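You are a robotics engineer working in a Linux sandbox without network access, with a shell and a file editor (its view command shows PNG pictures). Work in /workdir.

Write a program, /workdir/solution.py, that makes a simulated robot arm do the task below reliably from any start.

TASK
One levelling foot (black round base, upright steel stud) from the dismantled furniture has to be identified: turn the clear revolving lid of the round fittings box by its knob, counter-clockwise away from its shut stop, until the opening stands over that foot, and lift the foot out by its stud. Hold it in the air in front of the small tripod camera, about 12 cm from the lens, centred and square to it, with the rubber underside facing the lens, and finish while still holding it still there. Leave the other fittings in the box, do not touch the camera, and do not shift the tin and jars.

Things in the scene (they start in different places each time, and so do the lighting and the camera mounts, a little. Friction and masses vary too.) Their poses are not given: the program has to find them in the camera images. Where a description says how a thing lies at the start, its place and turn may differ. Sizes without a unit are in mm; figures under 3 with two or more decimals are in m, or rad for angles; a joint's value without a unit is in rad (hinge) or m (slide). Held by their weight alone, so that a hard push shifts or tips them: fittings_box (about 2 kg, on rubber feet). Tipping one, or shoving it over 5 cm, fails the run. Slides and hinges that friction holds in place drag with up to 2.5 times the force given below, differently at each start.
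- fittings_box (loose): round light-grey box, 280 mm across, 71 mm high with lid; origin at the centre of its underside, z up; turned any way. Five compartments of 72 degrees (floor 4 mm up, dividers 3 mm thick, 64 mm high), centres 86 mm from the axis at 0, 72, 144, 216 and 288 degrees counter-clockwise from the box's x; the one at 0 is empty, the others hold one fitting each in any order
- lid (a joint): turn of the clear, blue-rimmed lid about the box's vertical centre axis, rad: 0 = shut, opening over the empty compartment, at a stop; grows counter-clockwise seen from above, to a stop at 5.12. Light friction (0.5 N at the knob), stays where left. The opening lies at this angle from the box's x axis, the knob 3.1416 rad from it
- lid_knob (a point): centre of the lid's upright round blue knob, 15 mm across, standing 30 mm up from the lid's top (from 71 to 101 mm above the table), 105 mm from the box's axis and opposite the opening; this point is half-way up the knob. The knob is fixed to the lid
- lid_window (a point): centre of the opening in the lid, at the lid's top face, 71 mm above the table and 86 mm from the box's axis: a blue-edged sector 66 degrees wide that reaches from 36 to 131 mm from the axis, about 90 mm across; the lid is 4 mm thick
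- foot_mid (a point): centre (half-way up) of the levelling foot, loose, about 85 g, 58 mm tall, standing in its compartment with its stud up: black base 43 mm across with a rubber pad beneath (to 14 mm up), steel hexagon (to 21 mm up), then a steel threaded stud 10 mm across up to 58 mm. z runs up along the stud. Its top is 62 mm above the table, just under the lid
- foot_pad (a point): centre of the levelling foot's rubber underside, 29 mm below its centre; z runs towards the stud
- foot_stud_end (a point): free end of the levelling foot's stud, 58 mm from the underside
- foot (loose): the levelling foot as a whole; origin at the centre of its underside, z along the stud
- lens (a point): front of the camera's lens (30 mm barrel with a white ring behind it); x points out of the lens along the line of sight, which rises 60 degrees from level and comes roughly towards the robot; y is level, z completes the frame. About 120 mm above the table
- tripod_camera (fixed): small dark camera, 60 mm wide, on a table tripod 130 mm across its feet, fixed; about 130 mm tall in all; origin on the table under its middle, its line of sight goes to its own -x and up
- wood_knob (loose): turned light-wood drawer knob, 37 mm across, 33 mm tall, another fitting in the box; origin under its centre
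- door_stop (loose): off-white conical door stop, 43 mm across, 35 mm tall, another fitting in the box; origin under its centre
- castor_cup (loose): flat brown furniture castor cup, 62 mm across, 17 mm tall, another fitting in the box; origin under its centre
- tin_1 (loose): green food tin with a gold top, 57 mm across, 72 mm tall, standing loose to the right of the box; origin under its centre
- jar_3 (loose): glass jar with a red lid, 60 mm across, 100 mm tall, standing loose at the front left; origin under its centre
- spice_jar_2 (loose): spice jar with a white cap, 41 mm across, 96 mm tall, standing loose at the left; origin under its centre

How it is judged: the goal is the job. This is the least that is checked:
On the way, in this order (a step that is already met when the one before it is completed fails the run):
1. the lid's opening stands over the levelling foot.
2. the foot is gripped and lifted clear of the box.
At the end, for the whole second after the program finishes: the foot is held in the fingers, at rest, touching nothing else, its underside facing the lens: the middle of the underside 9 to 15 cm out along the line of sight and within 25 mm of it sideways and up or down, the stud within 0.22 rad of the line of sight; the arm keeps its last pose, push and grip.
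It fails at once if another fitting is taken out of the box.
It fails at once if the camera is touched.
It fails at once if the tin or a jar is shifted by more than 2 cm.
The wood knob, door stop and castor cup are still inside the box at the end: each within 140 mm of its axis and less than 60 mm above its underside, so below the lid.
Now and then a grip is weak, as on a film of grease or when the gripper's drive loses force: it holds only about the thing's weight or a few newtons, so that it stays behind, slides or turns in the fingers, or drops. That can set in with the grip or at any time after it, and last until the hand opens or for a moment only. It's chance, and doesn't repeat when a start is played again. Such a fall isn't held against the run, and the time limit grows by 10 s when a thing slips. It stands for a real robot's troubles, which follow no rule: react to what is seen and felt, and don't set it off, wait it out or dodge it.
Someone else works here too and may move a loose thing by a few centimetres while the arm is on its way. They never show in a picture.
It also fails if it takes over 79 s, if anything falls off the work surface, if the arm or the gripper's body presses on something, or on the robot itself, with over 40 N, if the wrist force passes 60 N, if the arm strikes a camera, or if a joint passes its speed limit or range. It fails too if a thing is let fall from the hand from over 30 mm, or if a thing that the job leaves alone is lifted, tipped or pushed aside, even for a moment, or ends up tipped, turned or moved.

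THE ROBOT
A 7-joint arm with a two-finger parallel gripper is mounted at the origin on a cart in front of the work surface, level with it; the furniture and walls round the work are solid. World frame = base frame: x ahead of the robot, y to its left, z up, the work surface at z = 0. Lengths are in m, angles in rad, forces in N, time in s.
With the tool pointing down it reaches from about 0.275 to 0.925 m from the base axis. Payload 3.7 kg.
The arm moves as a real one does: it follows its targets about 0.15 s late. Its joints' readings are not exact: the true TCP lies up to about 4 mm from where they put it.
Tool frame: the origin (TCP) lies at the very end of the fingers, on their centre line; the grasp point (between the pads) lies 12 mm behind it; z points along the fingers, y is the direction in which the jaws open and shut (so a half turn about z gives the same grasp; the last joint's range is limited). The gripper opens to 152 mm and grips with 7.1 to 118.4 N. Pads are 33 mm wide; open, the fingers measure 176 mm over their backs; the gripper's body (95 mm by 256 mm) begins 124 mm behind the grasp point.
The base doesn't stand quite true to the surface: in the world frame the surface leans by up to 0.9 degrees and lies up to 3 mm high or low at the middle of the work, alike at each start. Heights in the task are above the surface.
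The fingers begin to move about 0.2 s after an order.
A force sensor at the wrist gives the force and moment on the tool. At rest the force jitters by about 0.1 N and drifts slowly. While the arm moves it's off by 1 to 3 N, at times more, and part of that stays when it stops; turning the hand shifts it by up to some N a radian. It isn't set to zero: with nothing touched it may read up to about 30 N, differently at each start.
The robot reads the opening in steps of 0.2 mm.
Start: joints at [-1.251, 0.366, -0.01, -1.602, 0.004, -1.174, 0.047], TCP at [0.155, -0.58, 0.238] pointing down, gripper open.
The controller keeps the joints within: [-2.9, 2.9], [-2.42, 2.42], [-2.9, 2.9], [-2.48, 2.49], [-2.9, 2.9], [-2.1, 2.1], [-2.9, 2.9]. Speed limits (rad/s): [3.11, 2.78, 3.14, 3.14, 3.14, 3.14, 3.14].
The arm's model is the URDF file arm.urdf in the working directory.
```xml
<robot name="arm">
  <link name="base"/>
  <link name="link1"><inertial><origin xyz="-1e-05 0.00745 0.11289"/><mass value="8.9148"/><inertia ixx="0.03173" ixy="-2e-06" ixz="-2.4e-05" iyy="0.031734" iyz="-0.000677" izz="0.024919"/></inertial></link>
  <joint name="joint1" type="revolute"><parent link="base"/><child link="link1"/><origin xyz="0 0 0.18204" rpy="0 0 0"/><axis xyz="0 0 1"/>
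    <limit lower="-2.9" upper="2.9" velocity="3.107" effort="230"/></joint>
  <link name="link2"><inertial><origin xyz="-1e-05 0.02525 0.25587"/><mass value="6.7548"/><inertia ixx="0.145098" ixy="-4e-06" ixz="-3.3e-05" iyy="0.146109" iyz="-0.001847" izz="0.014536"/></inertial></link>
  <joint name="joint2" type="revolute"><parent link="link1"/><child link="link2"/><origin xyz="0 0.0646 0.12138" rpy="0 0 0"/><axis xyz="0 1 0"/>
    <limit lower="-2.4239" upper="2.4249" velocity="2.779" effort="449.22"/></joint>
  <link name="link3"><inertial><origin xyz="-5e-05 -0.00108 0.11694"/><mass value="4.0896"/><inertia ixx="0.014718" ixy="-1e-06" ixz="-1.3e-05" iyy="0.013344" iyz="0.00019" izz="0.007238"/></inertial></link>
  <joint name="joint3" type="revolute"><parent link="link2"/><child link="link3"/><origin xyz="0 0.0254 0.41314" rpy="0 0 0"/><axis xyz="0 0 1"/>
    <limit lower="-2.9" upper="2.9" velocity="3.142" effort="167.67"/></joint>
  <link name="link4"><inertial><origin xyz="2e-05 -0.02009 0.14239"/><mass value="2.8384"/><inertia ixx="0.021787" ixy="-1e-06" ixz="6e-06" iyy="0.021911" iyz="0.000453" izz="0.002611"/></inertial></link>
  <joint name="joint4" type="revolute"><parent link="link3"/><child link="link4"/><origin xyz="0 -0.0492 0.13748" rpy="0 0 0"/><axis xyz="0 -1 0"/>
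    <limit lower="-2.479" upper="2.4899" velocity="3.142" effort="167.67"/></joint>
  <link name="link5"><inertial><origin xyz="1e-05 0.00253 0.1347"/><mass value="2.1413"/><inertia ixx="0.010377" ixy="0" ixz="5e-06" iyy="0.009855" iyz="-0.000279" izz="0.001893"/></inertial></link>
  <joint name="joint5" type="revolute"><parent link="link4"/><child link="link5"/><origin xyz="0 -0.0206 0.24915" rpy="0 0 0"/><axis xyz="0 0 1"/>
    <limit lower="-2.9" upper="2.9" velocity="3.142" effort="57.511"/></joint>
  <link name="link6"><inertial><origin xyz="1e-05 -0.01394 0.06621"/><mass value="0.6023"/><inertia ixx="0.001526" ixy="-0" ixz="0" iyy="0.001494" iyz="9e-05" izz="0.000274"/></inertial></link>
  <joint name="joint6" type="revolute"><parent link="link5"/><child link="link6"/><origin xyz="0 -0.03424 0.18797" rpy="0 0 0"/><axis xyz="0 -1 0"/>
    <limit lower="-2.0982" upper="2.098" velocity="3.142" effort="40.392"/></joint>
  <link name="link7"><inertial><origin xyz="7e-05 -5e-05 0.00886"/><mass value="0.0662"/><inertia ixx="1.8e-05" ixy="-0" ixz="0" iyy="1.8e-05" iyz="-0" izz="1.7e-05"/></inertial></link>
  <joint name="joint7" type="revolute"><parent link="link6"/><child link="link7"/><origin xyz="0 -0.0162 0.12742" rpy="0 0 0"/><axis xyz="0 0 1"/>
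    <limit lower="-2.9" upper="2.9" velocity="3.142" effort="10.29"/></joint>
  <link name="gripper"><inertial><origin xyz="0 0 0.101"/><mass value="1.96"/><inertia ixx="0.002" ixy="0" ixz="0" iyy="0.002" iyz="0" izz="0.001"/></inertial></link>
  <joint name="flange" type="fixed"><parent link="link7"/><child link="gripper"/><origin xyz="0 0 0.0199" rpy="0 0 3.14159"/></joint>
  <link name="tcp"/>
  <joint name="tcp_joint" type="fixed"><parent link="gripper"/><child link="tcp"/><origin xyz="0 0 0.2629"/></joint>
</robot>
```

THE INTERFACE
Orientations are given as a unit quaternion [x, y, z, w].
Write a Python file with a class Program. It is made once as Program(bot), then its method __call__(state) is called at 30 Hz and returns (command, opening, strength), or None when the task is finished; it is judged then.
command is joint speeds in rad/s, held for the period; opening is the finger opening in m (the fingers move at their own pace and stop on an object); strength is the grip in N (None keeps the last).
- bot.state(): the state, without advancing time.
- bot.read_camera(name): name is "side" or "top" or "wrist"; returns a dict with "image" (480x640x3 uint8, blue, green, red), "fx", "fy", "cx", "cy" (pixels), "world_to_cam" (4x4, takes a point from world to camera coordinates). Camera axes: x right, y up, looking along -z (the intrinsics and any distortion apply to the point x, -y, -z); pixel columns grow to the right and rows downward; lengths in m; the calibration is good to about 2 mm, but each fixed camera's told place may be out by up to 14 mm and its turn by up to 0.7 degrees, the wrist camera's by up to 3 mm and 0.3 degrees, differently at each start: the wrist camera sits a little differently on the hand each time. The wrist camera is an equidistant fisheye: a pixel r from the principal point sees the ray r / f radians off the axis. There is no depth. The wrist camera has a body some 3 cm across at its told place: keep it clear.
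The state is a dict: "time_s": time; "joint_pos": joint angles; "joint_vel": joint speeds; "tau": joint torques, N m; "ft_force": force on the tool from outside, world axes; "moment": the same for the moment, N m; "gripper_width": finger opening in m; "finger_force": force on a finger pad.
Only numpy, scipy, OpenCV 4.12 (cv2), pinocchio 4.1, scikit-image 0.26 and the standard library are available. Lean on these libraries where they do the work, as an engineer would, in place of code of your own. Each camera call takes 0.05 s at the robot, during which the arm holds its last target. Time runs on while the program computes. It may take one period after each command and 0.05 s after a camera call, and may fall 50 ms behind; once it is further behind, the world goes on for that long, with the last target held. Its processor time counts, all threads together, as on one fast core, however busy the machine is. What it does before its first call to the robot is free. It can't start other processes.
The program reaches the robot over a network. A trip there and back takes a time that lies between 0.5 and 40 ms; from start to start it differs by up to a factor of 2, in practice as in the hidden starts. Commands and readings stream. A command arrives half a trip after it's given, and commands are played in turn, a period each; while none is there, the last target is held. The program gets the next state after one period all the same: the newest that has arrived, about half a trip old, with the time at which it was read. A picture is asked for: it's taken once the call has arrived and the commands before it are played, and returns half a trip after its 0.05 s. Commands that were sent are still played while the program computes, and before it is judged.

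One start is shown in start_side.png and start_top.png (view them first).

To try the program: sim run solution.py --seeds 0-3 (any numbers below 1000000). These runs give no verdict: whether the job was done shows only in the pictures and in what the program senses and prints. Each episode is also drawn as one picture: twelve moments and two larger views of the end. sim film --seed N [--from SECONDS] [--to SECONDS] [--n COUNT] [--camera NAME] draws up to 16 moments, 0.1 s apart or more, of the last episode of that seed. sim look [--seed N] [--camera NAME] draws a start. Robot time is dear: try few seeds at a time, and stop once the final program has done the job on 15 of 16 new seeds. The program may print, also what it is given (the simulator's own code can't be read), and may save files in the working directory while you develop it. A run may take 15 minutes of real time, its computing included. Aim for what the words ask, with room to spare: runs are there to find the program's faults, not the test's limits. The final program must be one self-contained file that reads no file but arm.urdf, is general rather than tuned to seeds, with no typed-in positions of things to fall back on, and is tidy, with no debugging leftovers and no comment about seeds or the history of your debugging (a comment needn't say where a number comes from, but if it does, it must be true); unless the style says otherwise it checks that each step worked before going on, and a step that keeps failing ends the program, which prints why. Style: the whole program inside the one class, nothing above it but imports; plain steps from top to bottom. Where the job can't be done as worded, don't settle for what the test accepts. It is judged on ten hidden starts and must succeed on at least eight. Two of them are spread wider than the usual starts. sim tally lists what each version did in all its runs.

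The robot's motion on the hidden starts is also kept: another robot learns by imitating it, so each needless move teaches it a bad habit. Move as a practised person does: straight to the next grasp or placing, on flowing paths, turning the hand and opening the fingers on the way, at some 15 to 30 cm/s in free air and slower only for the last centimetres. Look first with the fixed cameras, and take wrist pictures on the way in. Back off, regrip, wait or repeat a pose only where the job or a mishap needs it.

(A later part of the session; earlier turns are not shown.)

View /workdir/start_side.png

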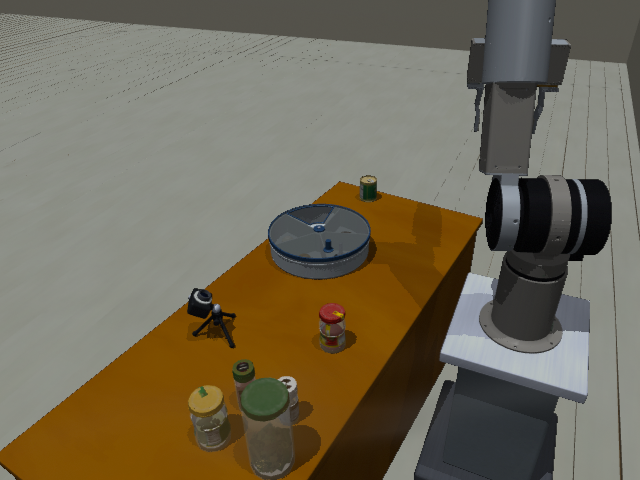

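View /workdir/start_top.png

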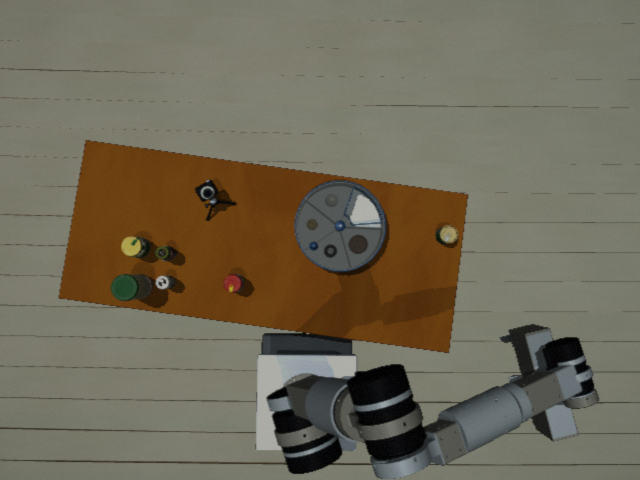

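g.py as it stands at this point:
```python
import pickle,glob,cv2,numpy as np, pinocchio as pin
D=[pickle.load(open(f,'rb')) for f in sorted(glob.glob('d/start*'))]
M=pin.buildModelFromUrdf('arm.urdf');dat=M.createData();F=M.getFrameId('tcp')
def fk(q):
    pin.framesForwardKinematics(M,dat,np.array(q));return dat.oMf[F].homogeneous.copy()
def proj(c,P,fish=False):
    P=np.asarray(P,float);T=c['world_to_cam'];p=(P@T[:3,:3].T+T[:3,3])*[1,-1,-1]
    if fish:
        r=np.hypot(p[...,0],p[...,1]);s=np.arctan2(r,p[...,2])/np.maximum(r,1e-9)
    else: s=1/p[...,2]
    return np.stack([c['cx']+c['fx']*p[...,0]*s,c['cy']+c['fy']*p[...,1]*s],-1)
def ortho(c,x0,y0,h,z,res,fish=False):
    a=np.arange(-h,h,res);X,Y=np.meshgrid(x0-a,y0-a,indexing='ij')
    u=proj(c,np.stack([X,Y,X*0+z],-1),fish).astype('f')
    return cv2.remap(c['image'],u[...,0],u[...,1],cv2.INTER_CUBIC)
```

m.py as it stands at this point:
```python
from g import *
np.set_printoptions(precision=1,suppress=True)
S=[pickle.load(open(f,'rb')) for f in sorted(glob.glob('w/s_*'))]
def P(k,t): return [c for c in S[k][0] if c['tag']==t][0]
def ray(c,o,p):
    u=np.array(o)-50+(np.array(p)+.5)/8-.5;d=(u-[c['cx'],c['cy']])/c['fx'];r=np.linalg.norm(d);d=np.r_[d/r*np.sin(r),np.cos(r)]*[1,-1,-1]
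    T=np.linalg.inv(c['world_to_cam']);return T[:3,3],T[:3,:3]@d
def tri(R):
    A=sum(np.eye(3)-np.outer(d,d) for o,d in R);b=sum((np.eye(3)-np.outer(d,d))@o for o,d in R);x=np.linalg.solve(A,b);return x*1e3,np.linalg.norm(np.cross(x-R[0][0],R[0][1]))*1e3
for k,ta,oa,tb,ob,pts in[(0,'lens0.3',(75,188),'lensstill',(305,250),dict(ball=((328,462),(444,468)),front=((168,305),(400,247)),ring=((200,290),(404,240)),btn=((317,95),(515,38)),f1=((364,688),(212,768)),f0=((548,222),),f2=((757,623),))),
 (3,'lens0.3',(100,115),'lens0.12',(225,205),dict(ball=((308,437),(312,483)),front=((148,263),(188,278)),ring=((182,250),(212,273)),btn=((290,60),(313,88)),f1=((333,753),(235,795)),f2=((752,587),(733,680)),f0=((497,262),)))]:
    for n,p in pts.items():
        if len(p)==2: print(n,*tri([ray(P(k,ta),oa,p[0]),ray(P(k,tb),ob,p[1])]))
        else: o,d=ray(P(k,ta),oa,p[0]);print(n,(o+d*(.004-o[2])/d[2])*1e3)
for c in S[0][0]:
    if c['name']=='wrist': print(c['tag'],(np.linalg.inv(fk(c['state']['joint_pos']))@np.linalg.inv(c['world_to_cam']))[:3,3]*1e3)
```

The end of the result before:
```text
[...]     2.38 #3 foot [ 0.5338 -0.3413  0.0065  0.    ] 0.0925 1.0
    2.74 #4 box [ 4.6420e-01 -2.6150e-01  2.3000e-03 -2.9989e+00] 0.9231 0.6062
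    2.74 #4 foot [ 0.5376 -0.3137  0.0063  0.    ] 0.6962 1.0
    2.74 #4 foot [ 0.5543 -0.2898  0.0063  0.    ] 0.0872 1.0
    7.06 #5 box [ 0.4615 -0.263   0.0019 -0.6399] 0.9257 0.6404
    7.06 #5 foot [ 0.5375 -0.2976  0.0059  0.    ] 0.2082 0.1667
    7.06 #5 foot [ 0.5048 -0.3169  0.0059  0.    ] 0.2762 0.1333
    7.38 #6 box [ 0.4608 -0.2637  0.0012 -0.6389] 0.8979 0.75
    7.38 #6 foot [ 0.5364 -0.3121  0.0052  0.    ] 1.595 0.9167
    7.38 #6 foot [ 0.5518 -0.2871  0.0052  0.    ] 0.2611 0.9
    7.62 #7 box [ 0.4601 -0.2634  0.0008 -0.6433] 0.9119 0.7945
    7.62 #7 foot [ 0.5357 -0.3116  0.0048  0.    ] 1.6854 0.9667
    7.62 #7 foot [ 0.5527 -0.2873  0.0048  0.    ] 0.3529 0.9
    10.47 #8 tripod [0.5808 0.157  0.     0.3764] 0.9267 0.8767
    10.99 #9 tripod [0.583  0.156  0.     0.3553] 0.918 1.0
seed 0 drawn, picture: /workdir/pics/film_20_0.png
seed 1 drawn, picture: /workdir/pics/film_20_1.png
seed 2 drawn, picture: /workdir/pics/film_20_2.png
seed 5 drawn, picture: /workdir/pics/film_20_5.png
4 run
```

View /workdir/pics/film_20_0.png

View /workdir/pics/film_20_5.png

```bash
cd /workdir; cat > lg.py <<'E'
from g import *
import sys
np.set_printoptions(suppress=True,linewidth=160)
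pics,log=pickle.load(open(f'w/r_{sys.argv[1]}.pk','rb'));a,b,k=float(sys.argv[2]),float(sys.argv[3]),int(sys.argv[4])
for s,q,o in log[::k]:
    if a<s['time_s']<b:
        T=fk(s['joint_pos']);f=s['ft_force']-log[0][0]['ft_force']
        print(f"{s['time_s']:.2f}",(T[:3,3]*1e3).round(1),((fk(q)-T)[:3,3]*1e3).round(1),'F',f.round(1),'Ft',(T[:3,:3].T@f).round(1),round(s['gripper_width']*1e3,1),round(s['finger_force'],1),round(q[6],2))
E
python3 lg.py 16978.81 3.4 16 4;echo; python3 lg.py 16978.70 3.6 7 3;  sim film --seed 0 --from 2.8 --to 9.1 --n 16 --camera wrist
```

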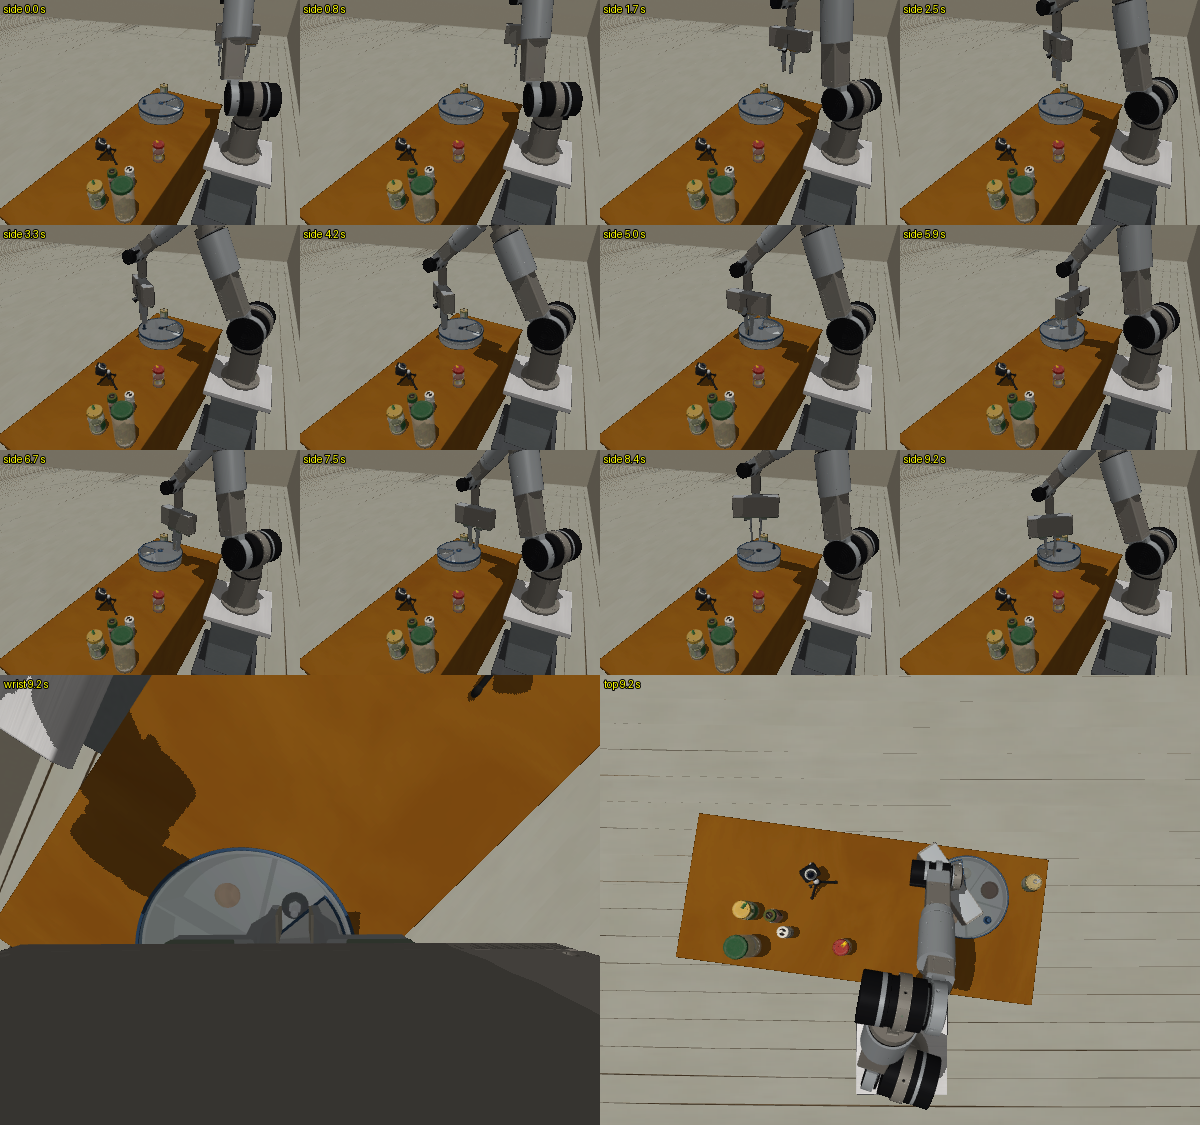

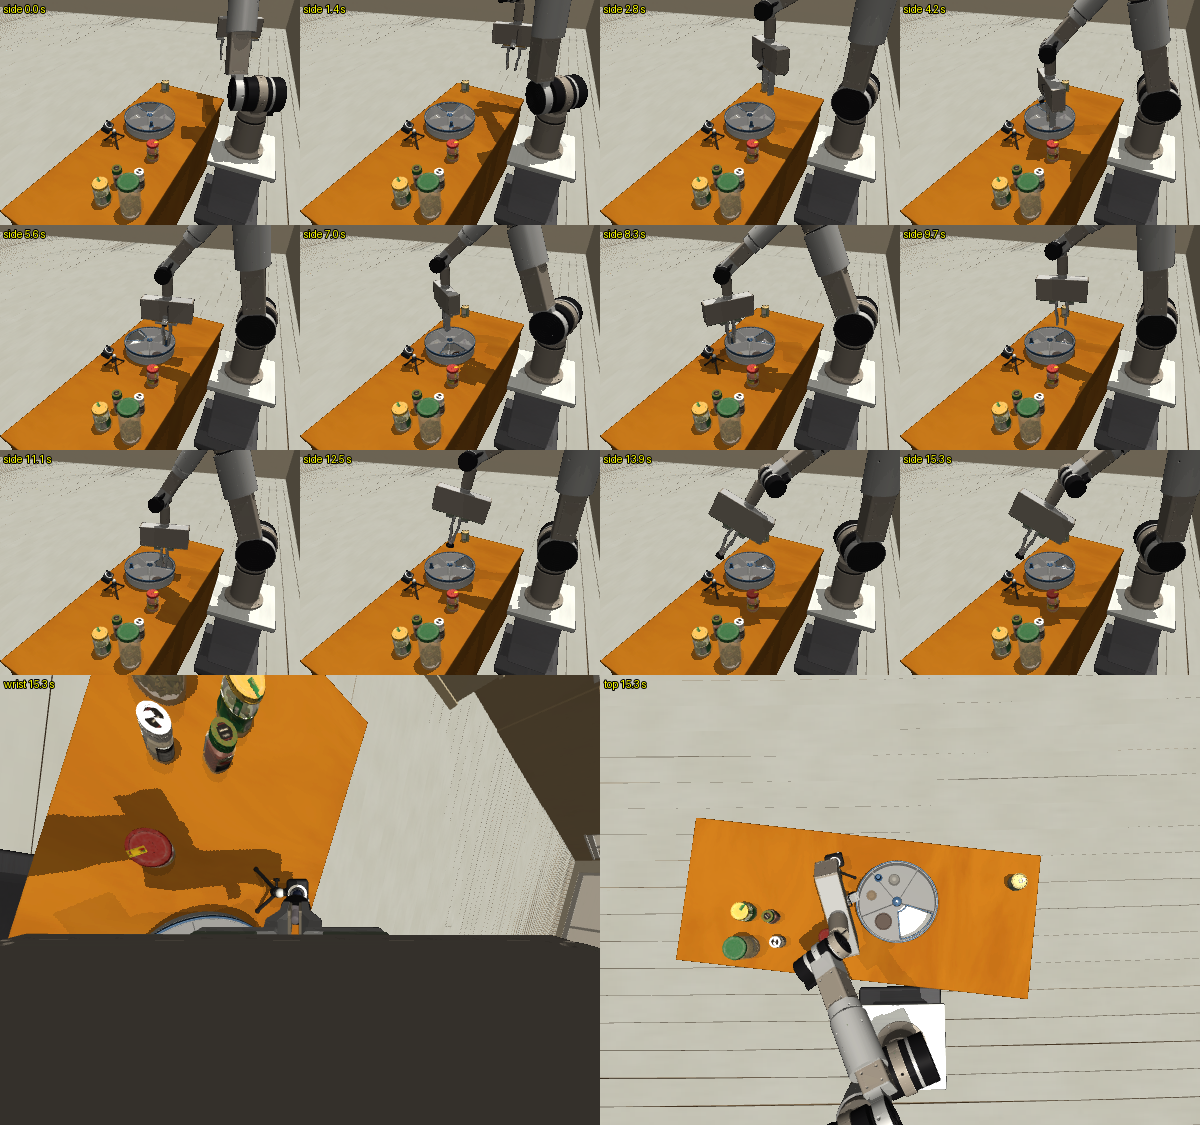

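```text
3.56 [463.5 100.6 146.2] [ -1.3  -3.5 -28.1] F [ 1.8 -1.7 -1. ] Ft [-0.2 -2.4  1. ] 40.0 0.0 2.78
3.69 [465.1 100.8 130.8] [ -2.4  -3.8 -24.7] F [ 2.1  0.8 -0. ] Ft [-2.2 -0.8  0.1] 40.0 0.0 2.78
3.83 [465.1  99.4 115.4] [ -2.2  -2.4 -17.2] F [ 1.7 -1.1 -1.7] Ft [-0.5 -1.9  1.7] 40.0 0.0 2.78
3.96 [464.5  97.7 103.5] [ -1.6  -0.7 -13.3] F [ 1.9 -0.5 -0.2] Ft [-1.1 -1.6  0.2] 40.0 0.0 2.77
4.09 [464.5  96.6  94.4] [ -1.6   0.4 -11.4] F [ 1.8 -0.4  0.2] Ft [-1.1 -1.5 -0.2] 40.0 0.0 2.77
4.22 [464.4  95.8  86.4] [-1.5  1.2 -4. ] F [ 2.5 -0.9 -0.3] Ft [-1.3 -2.3  0.3] 40.0 0.0 2.76
4.36 [463.3  96.2  83. ] [-0.4  0.8 -0.6] F [ 2.2 -0.3  0.2] Ft [-1.5 -1.6 -0.2] 40.0 0.0 2.76
4.49 [461.9  96.2  82.4] [ 1.   0.8 -0. ] F [ 1.4 -0.1  0.2] Ft [-1.  -1.  -0.2] 19.0 0.0 2.75
4.62 [460.8  95.8  82.2] [1.8 0.9 0.2] F [ 3.   0.  12.2] Ft [ -2.3  -1.9 -12.2] 14.8 9.0 2.74
4.76 [459.9  95.4  82.1] [-2.3 -1.5  0.3] F [ 1.9  0.8 15.3] Ft [ -2.   -0.7 -15.3] 14.8 9.1 2.69
4.89 [460.   95.4  81.8] [-12.4  -8.6   0.6] F [ 1.4  2.  17.4] Ft [ -2.4   0.5 -17.4] 14.8 9.1 2.57
5.03 [452.6  90.7  79.9] [-18.5 -16.9   2.5] F [ 1.7  2.2 17.1] Ft [ -2.8   0.2 -17.1] 14.8 9.1 2.37
5.16 [440.1  80.7  79.8] [-18.8 -25.2   2.6] F [ 8.3 -1.8 14.5] Ft [ -3.   -7.9 -14.5] 14.8 9.1 2.13
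5.29 [426.3  64.7  79.9] [-13.6 -29.8   2.5] F [1.6 0.9 9.2] Ft [-1.4 -1.1 -9.2] 14.8 9.0 1.88
5.42 [415.5  45.2  80. ] [ -6.8 -32.4   2.4] F [-1.4  2.5  9.6] Ft [-2.2  1.9 -9.6] 14.8 9.0 1.61
5.56 [409.   23.7  80. ] [  0.3 -33.2   2.4] F [-2.1  1.9 13.3] Ft [ -2.1   2.1 -13.2] 14.8 9.0 1.35
5.69 [407.3   1.4  80. ] [  7.4 -32.5   2.4] F [-8.3  0.3 17.6] Ft [ -2.6   8.1 -17.5] 14.8 9.0 1.09
5.83 [410.2 -20.5  80.3] [ 14.4 -30.7   2.1] F [4.6 0.6 5.6] Ft [ 1.6 -4.3 -5.6] 14.8 9.0 0.84
5.96 [417.3 -40.9  80.7] [ 21.1 -27.9   1.7] F [-3.4 -1.1 -1.5] Ft [-1.4  3.3  1.5] 14.8 9.0 0.6
6.09 [429.1 -59.8  80.8] [ 26.6 -23.2   1.6] F [-5.1 -2.5  5.2] Ft [-2.4  5.1 -5.2] 14.8 9.0 0.37
6.22 [444.8 -75.9  81. ] [ 30.8 -17.2   1.4] F [-8.  -5.8 10.1] Ft [ -4.7   8.8 -10.1] 14.8 9.0 0.16
6.36 [463.9 -88.5  81.2] [ 33.3 -10.4   1.2] F [-6.  -9.6 12.1] Ft [ -3.6  10.7 -12.1] 14.8 9.0 -0.05
6.49 [485.7 -96.7  81.5] [33.9 -3.3  0.9] F [ -4.9 -13.2  12.9] Ft [ -4.6  13.4 -12.9] 14.8 9.0 -0.24
6.62 [509.  -99.9  81.8] [32.6  3.7  0.6] F [ -1.1 -10.5  14.5] Ft [ -3.   10.2 -14.5] 14.8 9.0 -0.42
6.76 [532.3 -97.9  81.9] [30.1  9.9  0.5] F [ -1.9 -15.4  13.9] Ft [ -7.7  13.5 -13.9] 14.8 9.0 -0.6
6.89 [553.6 -91.4  81.9] [27.3 15.9  0.5] F [-1.1 -1.8 15.7] Ft [ -1.9   0.9 -15.7] 14.8 9.0 -0.78
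7.03 [571.6 -81.4  81.5] [24.8 22.   0.9] F [-0.9 -0.7 18.4] Ft [ -1.1  -0.2 -18.4] 14.8 9.0 -0.95
7.16 [588.1 -67.1  81.4] [20.  26.8  1. ] F [-4.9 -1.5 19. ] Ft [ -3.8  -3.5 -19. ] 14.8 9.0 -1.12
7.29 [601.4 -49.5  81.4] [14.1 30.3  1. ] F [-1.5 -4.  18.3] Ft [ -4.2  -0.2 -18.3] 14.8 9.0 -1.29
7.42 [610.8 -29.4  81.4] [ 7.5 32.3  1.1] F [-0.  -5.6 16.5] Ft [ -5.5   0.6 -16.5] 14.8 9.0 -1.46
7.56 [615.7  -7.6  81.3] [ 0.6 32.8  1.2] F [ 0.8 -3.7 14.1] Ft [ -3.7   0.5 -14.1] 14.8 9.0 -1.64
7.69 [616.   14.8  81.3] [-5.3 29.4  1.1] F [-4.6 -4.5 -1.4] Ft [-2.8 -5.8  1.4] 14.8 9.0 -1.79
7.83 [612.1  34.5  80.1] [-7.9 23.   2.3] F [-3.9 -5.5 16.5] Ft [ -2.9  -6.1 -16.5] 14.8 9.0 -1.92
7.96 [605.4  51.3  78.5] [-6.5 14.5  3.9] F [-3.9 -4.7 16.8] Ft [ -1.2  -6.  -16.8] 14.8 9.0 -2.01
8.09 [599.4  61.5  78.4] [-3.2  7.7  4. ] F [-2.9 -6.7 13.9] Ft [ -2.6  -6.9 -13.8] 14.8 9.0 -2.06
8.22 [595.8  66.6  78.3] [0.4 2.6 4.1] F [-0.7 -4.7 16.5] Ft [ -2.5  -4.1 -16.4] 14.8 9.0 -2.08
8.36 [592.7  68.8  76.8] [3.5 0.4 5.6] F [ 0.6 -1.8 -2.4] Ft [-1.7 -1.   2.4] 17.3 0.0 -2.1
8.49 [591.2  68.6  77.6] [ 5.1  0.6 12.6] F [ 1.2 -2.3 -0.4] Ft [-2.5 -1.   0.4] 32.5 0.0 -2.12
8.62 [595.4  69.5  83.2] [ 0.9 -0.3 27.2] F [ 2.6 -1.3 -1.7] Ft [-2.9  0.7  1.7] 33.8 0.0 -2.13
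8.76 [595.8  69.2 101.3] [ 0.4  0.  41.7] F [ 3.9 -2.5 -0.1] Ft [-4.6  0.7  0.1] 34.0 0.0 -2.11
8.89 [596.4  68.9 130.8] [-22.1 -16.7  34.2] F [ 3.7 -0.5  1.4] Ft [-3.   2.2 -1.4] 34.0 0.0 -2.07
9.03 [587.4  59.8 158.9] [-41.9 -29.9  14.1] F [ 2.2 -0.4  2.8] Ft [-1.8  1.3 -2.8] 34.0 0.0 -2.02
9.16 [564.4  38.9 174.3] [-48.1 -31.8   3.2] F [ 1.7 -2.1  3.1] Ft [-2.8  0.2 -3.1] 34.0 0.0 -1.97
9.29 [532.2  15.3 180.3] [-45.4 -31.1  -2. ] F [-0.2 -4.1  0.6] Ft [-3.4 -2.3 -0.6] 34.0 0.0 -1.92
9.47 [498.2  -8.4 182.6] [-39.8 -30.3 -13.1] F [ 1.1 -2.3  1. ] Ft [-2.6  0.1 -1. ] 34.0 0.0 -1.88
9.61 [473.7 -26.6 175.8] [-27.1 -21.8 -38. ] F [ 1.  -4.4  4.2] Ft [-4.5 -0.5 -4.2] 34.0 0.0 -1.86
9.79 [454.7 -43.7 150.3] [ -8.8  -4.7 -44.4] F [-0.2 -5.7  1.1] Ft [-5.5 -1.5 -1.1] 34.0 0.0 -1.84
9.97 [453.6 -45.7 114.6] [ -8.2  -2.7 -32.2] F [ 0.7 -2.7 -0.9] Ft [-2.8  0.1  0.9] 34.0 0.0 -1.84
10.11 [452.4 -47.2  95.9] [ -7.3  -1.2 -28.6] F [ 1.7 -2.7  0.8] Ft [-3.   1.1 -0.8] 34.0 0.0 -1.84
10.24 [451.7 -48.7  80. ] [ -6.8   0.2 -21. ] F [ 0.8 -4.3 -0.8] Ft [-4.3 -0.2  0.8] 34.0 0.0 -1.84
10.38 [449.2 -48.   66.5] [ -4.4  -0.5 -15.6] F [ 0.  -2.9 -0.2] Ft [-2.9 -0.6  0.2] 34.0 0.0 -1.84
10.51 [447.4 -48.   56. ] [ -2.6  -0.5 -13. ] F [ 0.2 -2.7  0.1] Ft [-2.7 -0.4 -0.1] 34.0 0.0 -1.84
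10.64 [446.4 -48.2  46.8] [ -1.6  -0.3 -11. ] F [ 1.3 -1.9 -0.4] Ft [-2.1  0.9  0.4] 34.0 0.0 -1.84
10.78 [445.6 -48.2  38.8] [-0.8 -0.3 -3.4] F [ 1.7 -2.8 -1. ] Ft [-3.1  1.1  1. ] 34.0 0.0 -1.84
10.91 [445.1 -48.   35.8] [-0.3 -0.5 -0.4] F [ 0.5 -2.8 -0.1] Ft [-2.9 -0.1  0.1] 34.0 0.0 -1.84
11.04 [445.4 -48.1  35.7] [-0.6 -0.4 -0.3] F [ 0.9 -2.8  0.5] Ft [-3.   0.3 -0.5] 13.1 0.0 -1.84
11.18 [445.3 -48.3  35.6] [-0.5 -0.2  0.6] F [ 1.1 -2.8 -0.9] Ft [-2.9  0.4  0.9] 9.0 49.9 -1.84
11.31 [445.3 -48.5  35.5] [-0.5 -0.1 11.6] F [ 0.9 -2.7 -0.9] Ft [-2.8  0.3  0.9] 9.0 49.9 -1.84
11.44 [440.8 -48.3  38.8] [ 4.  -0.2 31.7] F [ 1.2 -2.7 -3. ] Ft [-2.9  0.6  3. ] 9.0 49.9 -1.83
11.57 [437.9 -48.3  57.7] [ 6.9 -0.2 47.7] F [ 1.8 -2.6 -2.3] Ft [-2.9  1.2  2.3] 9.0 49.9 -1.83
11.71 [439.3 -48.3  89.1] [ 5.5 -0.2 53.7] F [ 1.  -4.3 -0.9] Ft [-4.5  0.1  0.9] 9.0 49.9 -1.83
11.84 [440.8 -48.4 125.8] [ 4.1 -0.2 54.3] F [ 2.1 -3.8  0.2] Ft [-4.2  1.2 -0.2] 9.0 49.9 -1.85
11.97 [441.8 -49.7 162.9] [ 9.2 13.7 50.2] F [ 1.6 -3.  -1.9] Ft [-3.2  0.9  1.9] 9.0 49.9 -1.83
12.11 [446.2 -46.1 197.7] [19.5 39.4 32.7] F [ 2.  -4.7  1.9] Ft [-5.   1.1 -1.8] 9.0 49.9 -1.78
12.29 [459.3 -19.6 224.9] [21.8 45.3 14.8] F [-0.9 -2.8 -1.4] Ft [-2.5 -1.6  1.2] 9.0 49.9 -1.73
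12.43 [479.9   9.4 237.7] [17.1 49.5  7.6] F [ 1.1 -3.6 -0.1] Ft [-3.7  0.2  0.2] 9.0 49.9 -1.66
12.56 [495.   43.5 244.4] [18.  48.8  4.1] F [-0.7 -3.4 -2.1] Ft [-3.2 -2.   1.6] 9.0 49.9 -1.56
12.74 [514.3  88.3 249.5] [15.3 36.9  0.9] F [ 0.4 -1.1 -1.7] Ft [-1.1 -0.5  1.6] 9.0 49.9 -1.44
12.88 [527.4 112.1 251.9] [16.6 40.7 -0.9] F [-0.5 -3.9 -3.3] Ft [-3.7 -2.6  2.4] 9.0 49.9 -1.31
13.01 [542.1 140.  257.1] [12.8 34.  -6.1] F [-2.5 -3.5 -0.9] Ft [-2.9 -3.2 -0.7] 9.0 49.9 -1.21
13.14 [553.5 163.9 257.7] [ 8.8 24.7 -6.8] F [-0.9 -0.6 -1.5] Ft [-0.4 -1.6  0.8] 9.0 49.9 -1.14
13.28 [557.2 179.6 252.4] [ 9.  16.5 -1.6] F [-1.9 -3.1 -3.8] Ft [-2.6 -4.1  2. ] 9.0 49.9 -1.12
13.41 [560.9 193.2 251. ] [ 5.5  3.3 -0.2] F [-0.9 -1.2 -0.9] Ft [-1.  -1.5  0.2] 9.0 49.9 -1.12
13.54 [564.5 196.4 251.7] [ 1.9  0.1 -0.9] F [-0.6 -3.  -0.9] Ft [-2.8 -1.5  0.2] 9.0 49.9 -1.12
13.68 [565.8 195.9 251.7] [ 0.6  0.6 -0.9] F [-0.7 -3.5 -1.5] Ft [-3.2 -2.   0.5] 9.0 49.9 -1.12
13.81 [566.4 196.2 251.8] [-0.   0.3 -1. ] F [-0.4 -3.4 -1.5] Ft [-3.2 -1.7  0.7] 9.0 49.9 -1.12

3.65 [645.1 -22.7 134.8] [ -3.5  -0.5 -25.5] F [ 0.6  4.  -1.5] Ft [ 1.9 -3.5  1.5] 40.0 0.0 -0.27
3.75 [644.8 -23.6 122.4] [ -3.2   0.2 -19.6] F [ 2.3  4.  -0.2] Ft [ 3.6 -2.9  0.2] 40.0 0.0 -0.28
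3.85 [643.5 -23.9 111.2] [ -1.8   0.5 -14.4] F [ 0.7  4.3 -1.7] Ft [ 2.1 -3.8  1.7] 40.0 0.0 -0.28
3.95 [643.  -23.9 103.2] [ -1.3   0.5 -12.4] F [-0.9  3.4 -2.1] Ft [ 0.3 -3.5  2.1] 40.0 0.0 -0.29
4.05 [642.9 -23.8  96.7] [ -1.2   0.4 -11.9] F [0.5 4.6 0.3] Ft [ 2.1 -4.2 -0.3] 40.0 0.0 -0.29
4.15 [642.8 -23.7  90.6] [-1.1  0.3 -8.7] F [0.8 3.4 0.5] Ft [ 1.9 -2.9 -0.5] 40.0 0.0 -0.3
4.25 [642.4 -23.6  85.1] [-0.7  0.2 -3.2] F [ 0.4  3.  -1. ] Ft [ 1.5 -2.7  1. ] 40.0 0.0 -0.3
4.35 [641.9 -23.6  82.6] [-0.2  0.2 -0.8] F [ 0.6  3.7 -0. ] Ft [ 1.9 -3.3  0. ] 40.0 0.0 -0.3
4.45 [641.2 -23.6  82.1] [ 0.5  0.2 -0.2] F [0.2 3.7 0.1] Ft [ 1.5 -3.4 -0.1] 32.3 0.0 -0.31
4.55 [640.4 -23.6  81.8] [1.3 0.1 0. ] F [0.6 3.9 1.9] Ft [ 1.9 -3.4 -1.9] 14.8 8.9 -0.31
4.65 [640.3 -23.7  81.7] [1.6 0.7 0.1] F [3.3 3.3 8.7] Ft [ 4.2 -1.9 -8.7] 14.8 9.0 -0.32
4.75 [640.2 -24.   81.7] [3.1 4.4 0.2] F [ 4.5  3.  11.9] Ft [  5.3  -1.2 -11.9] 14.8 9.0 -0.34
4.85 [640.6 -23.2  81.7] [ 5.1 10.5  0.2] F [ 1.7  3.8 11.8] Ft [  3.   -2.9 -11.8] 14.8 9.0 -0.39
4.95 [641.7 -21.2  81.6] [ 6.7 19.1  0.3] F [-3.   1.9 13.3] Ft [ -2.   -2.9 -13.3] 14.8 9.0 -0.47
5.05 [644.5 -13.9  81.5] [ 5.7 26.4  0.3] F [-3.7  3.  13.7] Ft [ -1.8  -4.4 -13.7] 14.8 9.0 -0.57
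5.15 [647.7  -2.6  81.4] [ 2.1 31.9  0.4] F [ 0.9  1.9 15. ] Ft [  1.9  -1.1 -15. ] 14.8 9.0 -0.69
5.25 [650.1  12.3  81.1] [-3.4 33.5  0.7] F [-3.9  4.3 16.3] Ft [  0.2  -5.8 -16.3] 14.8 9.0 -0.81
5.35 [650.4  28.9  80.1] [-9.1 32.1  1.8] F [-3.6  1.1 18.6] Ft [ -1.3  -3.5 -18.6] 14.8 9.0 -0.92
5.45 [647.5  45.5  78.4] [-12.5  27.5   3.4] F [ 3.6  4.7 17.2] Ft [  5.9   0.8 -17.2] 14.8 9.0 -1.02
5.55 [642.5  60.6  78.2] [-13.5  21.3   3.7] F [ 4.6  4.7 15.5] Ft [  6.1   2.6 -15.5] 14.8 9.0 -1.11
5.65 [636.5  72.8  78.1] [-12.6  15.3   3.8] F [4.8 6.3 8.8] Ft [ 7.4  3.1 -8.8] 14.8 9.0 -1.17
5.75 [630.6  81.7  78. ] [-10.2  10.    3.9] F [3.3 9.4 7.1] Ft [ 9.9  1.8 -7. ] 14.8 9.0 -1.22
5.85 [625.8  87.9  77.9] [-6.3  4.8  4. ] F [1.3 5.8 6.3] Ft [ 5.9  0.8 -6.3] 14.8 9.0 -1.24
5.95 [621.9  92.3  77.8] [-2.4  0.4  4.1] F [-2.8  4.5  7.7] Ft [ 4.4 -3.  -7.6] 14.8 9.0 -1.25
6.05 [620.9  93.2  77.7] [-1.4 -0.5  4.1] F [1.2 5.5 8.6] Ft [ 5.5  1.  -8.6] 14.8 9.0 -1.26
6.15 [618.6  92.9  77.5] [ 0.8 -0.2  6.7] F [-2.8  4.4 -1.1] Ft [ 4.4 -2.9  1.1] 28.0 0.0 -1.26
6.25 [616.8  92.3  77.5] [ 2.7  0.4 16. ] F [-2.   5.   0.1] Ft [ 4.9 -2.  -0.1] 33.2 0.0 -1.27
6.35 [616.   92.2  81.6] [ 3.5  0.6 28.2] F [-3.4  4.3 -2.5] Ft [ 4.3 -3.5  2.6] 33.8 0.0 -1.29
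6.45 [617.3  92.2  94.8] [ 2.2  0.5 38.4] F [-1.5  4.2 -2.6] Ft [ 4.2 -1.5  2.6] 34.0 0.0 -1.32
6.55 [618.7  92.4 114.6] [-6.8 -7.3 42.3] F [-2.9  6.1  0.1] Ft [ 6.1 -2.9 -0.1] 34.0 0.0 -1.37
6.65 [617.7  91.5 137.9] [-24.2 -24.8  29.1] F [-0.1  3.1  1.1] Ft [ 3.1  0.  -1.1] 34.0 0.0 -1.45
6.75 [611.5  86.  158.9] [-37.3 -38.7  13.6] F [1.1 6.7 2.8] Ft [ 6.6  1.6 -2.8] 34.0 0.0 -1.54
6.85 [596.7  70.  171.4] [-42.  -42.4   4.7] F [-2.   6.1 -0.5] Ft [ 6.3 -1.3  0.5] 34.0 0.0 -1.63
6.95 [575.7  49.8 177.4] [-40.8 -42.    0.6] F [-5.6  4.8  1. ] Ft [ 5.7 -4.7 -1. ] 34.0 0.0 -1.73
picture: /workdir/pics/part_0_0.png
```

View /workdir/pics/part_0_0.png

```bash
cd /workdir; sim film --seed 0 --from 2.9 --to 7.4 --n 16 --camera top; sim tally
cat > m.py <<'E'
from g import *
I=[]
for i in('16978.81','16978.70','16978.74'):
    pics,log=pickle.load(open(f'w/r_{i}.pk','rb'))
    I.append(np.hstack([cv2.resize(c['image'][200:320,240:380],None,fx=3,fy=3,interpolation=cv2.INTER_CUBIC) for c in pics[7:11]]+[cv2.resize(pics[11]['image'][170:350,130:340],None,fx=2,fy=2,interpolation=cv2.INTER_CUBIC)]))
cv2.imwrite('pics/a.png',np.vstack(I))
E
python3 m.py
```

View /workdir/pics/a.png

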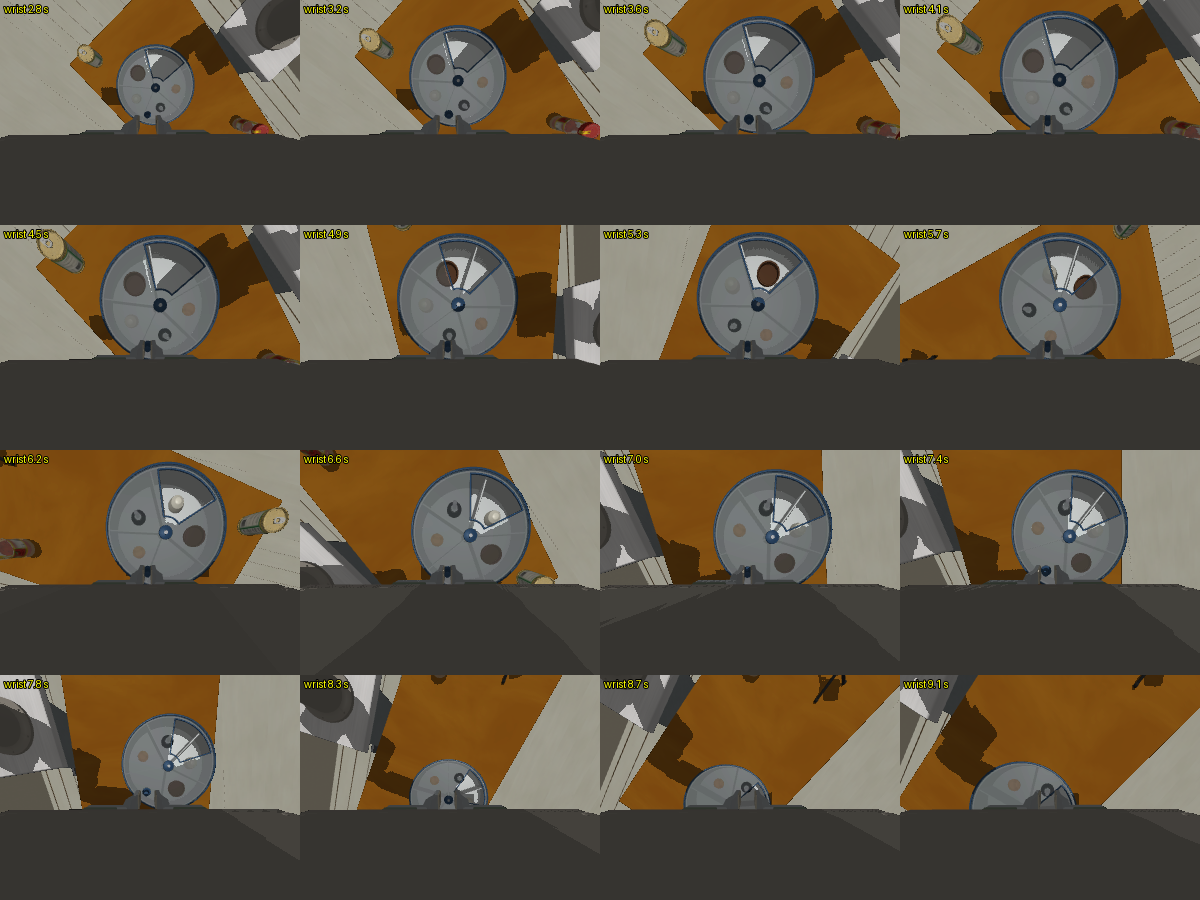

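```text
picture: /workdir/pics/part_1_0.png
version 1, grab.py: 1 runs, on seeds 0; peak wrist force 0 N, highest fall 0 mm, largest shift of a thing to be left alone 0 mm
version 2, grab.py: 11 runs, on seeds 1-11; peak wrist force 0 N, highest fall 0 mm, largest shift of a thing to be left alone 0 mm
version 3, survey.py: 4 runs, on seeds 0-3; peak wrist force 3 N, highest fall 0 mm, largest shift of a thing to be left alone 0 mm
version 4, dbg.py: 4 runs, on seeds 0-2,5; peak wrist force 77 N, highest fall 0 mm, largest shift of a thing to be left alone 0 mm
The program as it stands hasn't run.
```

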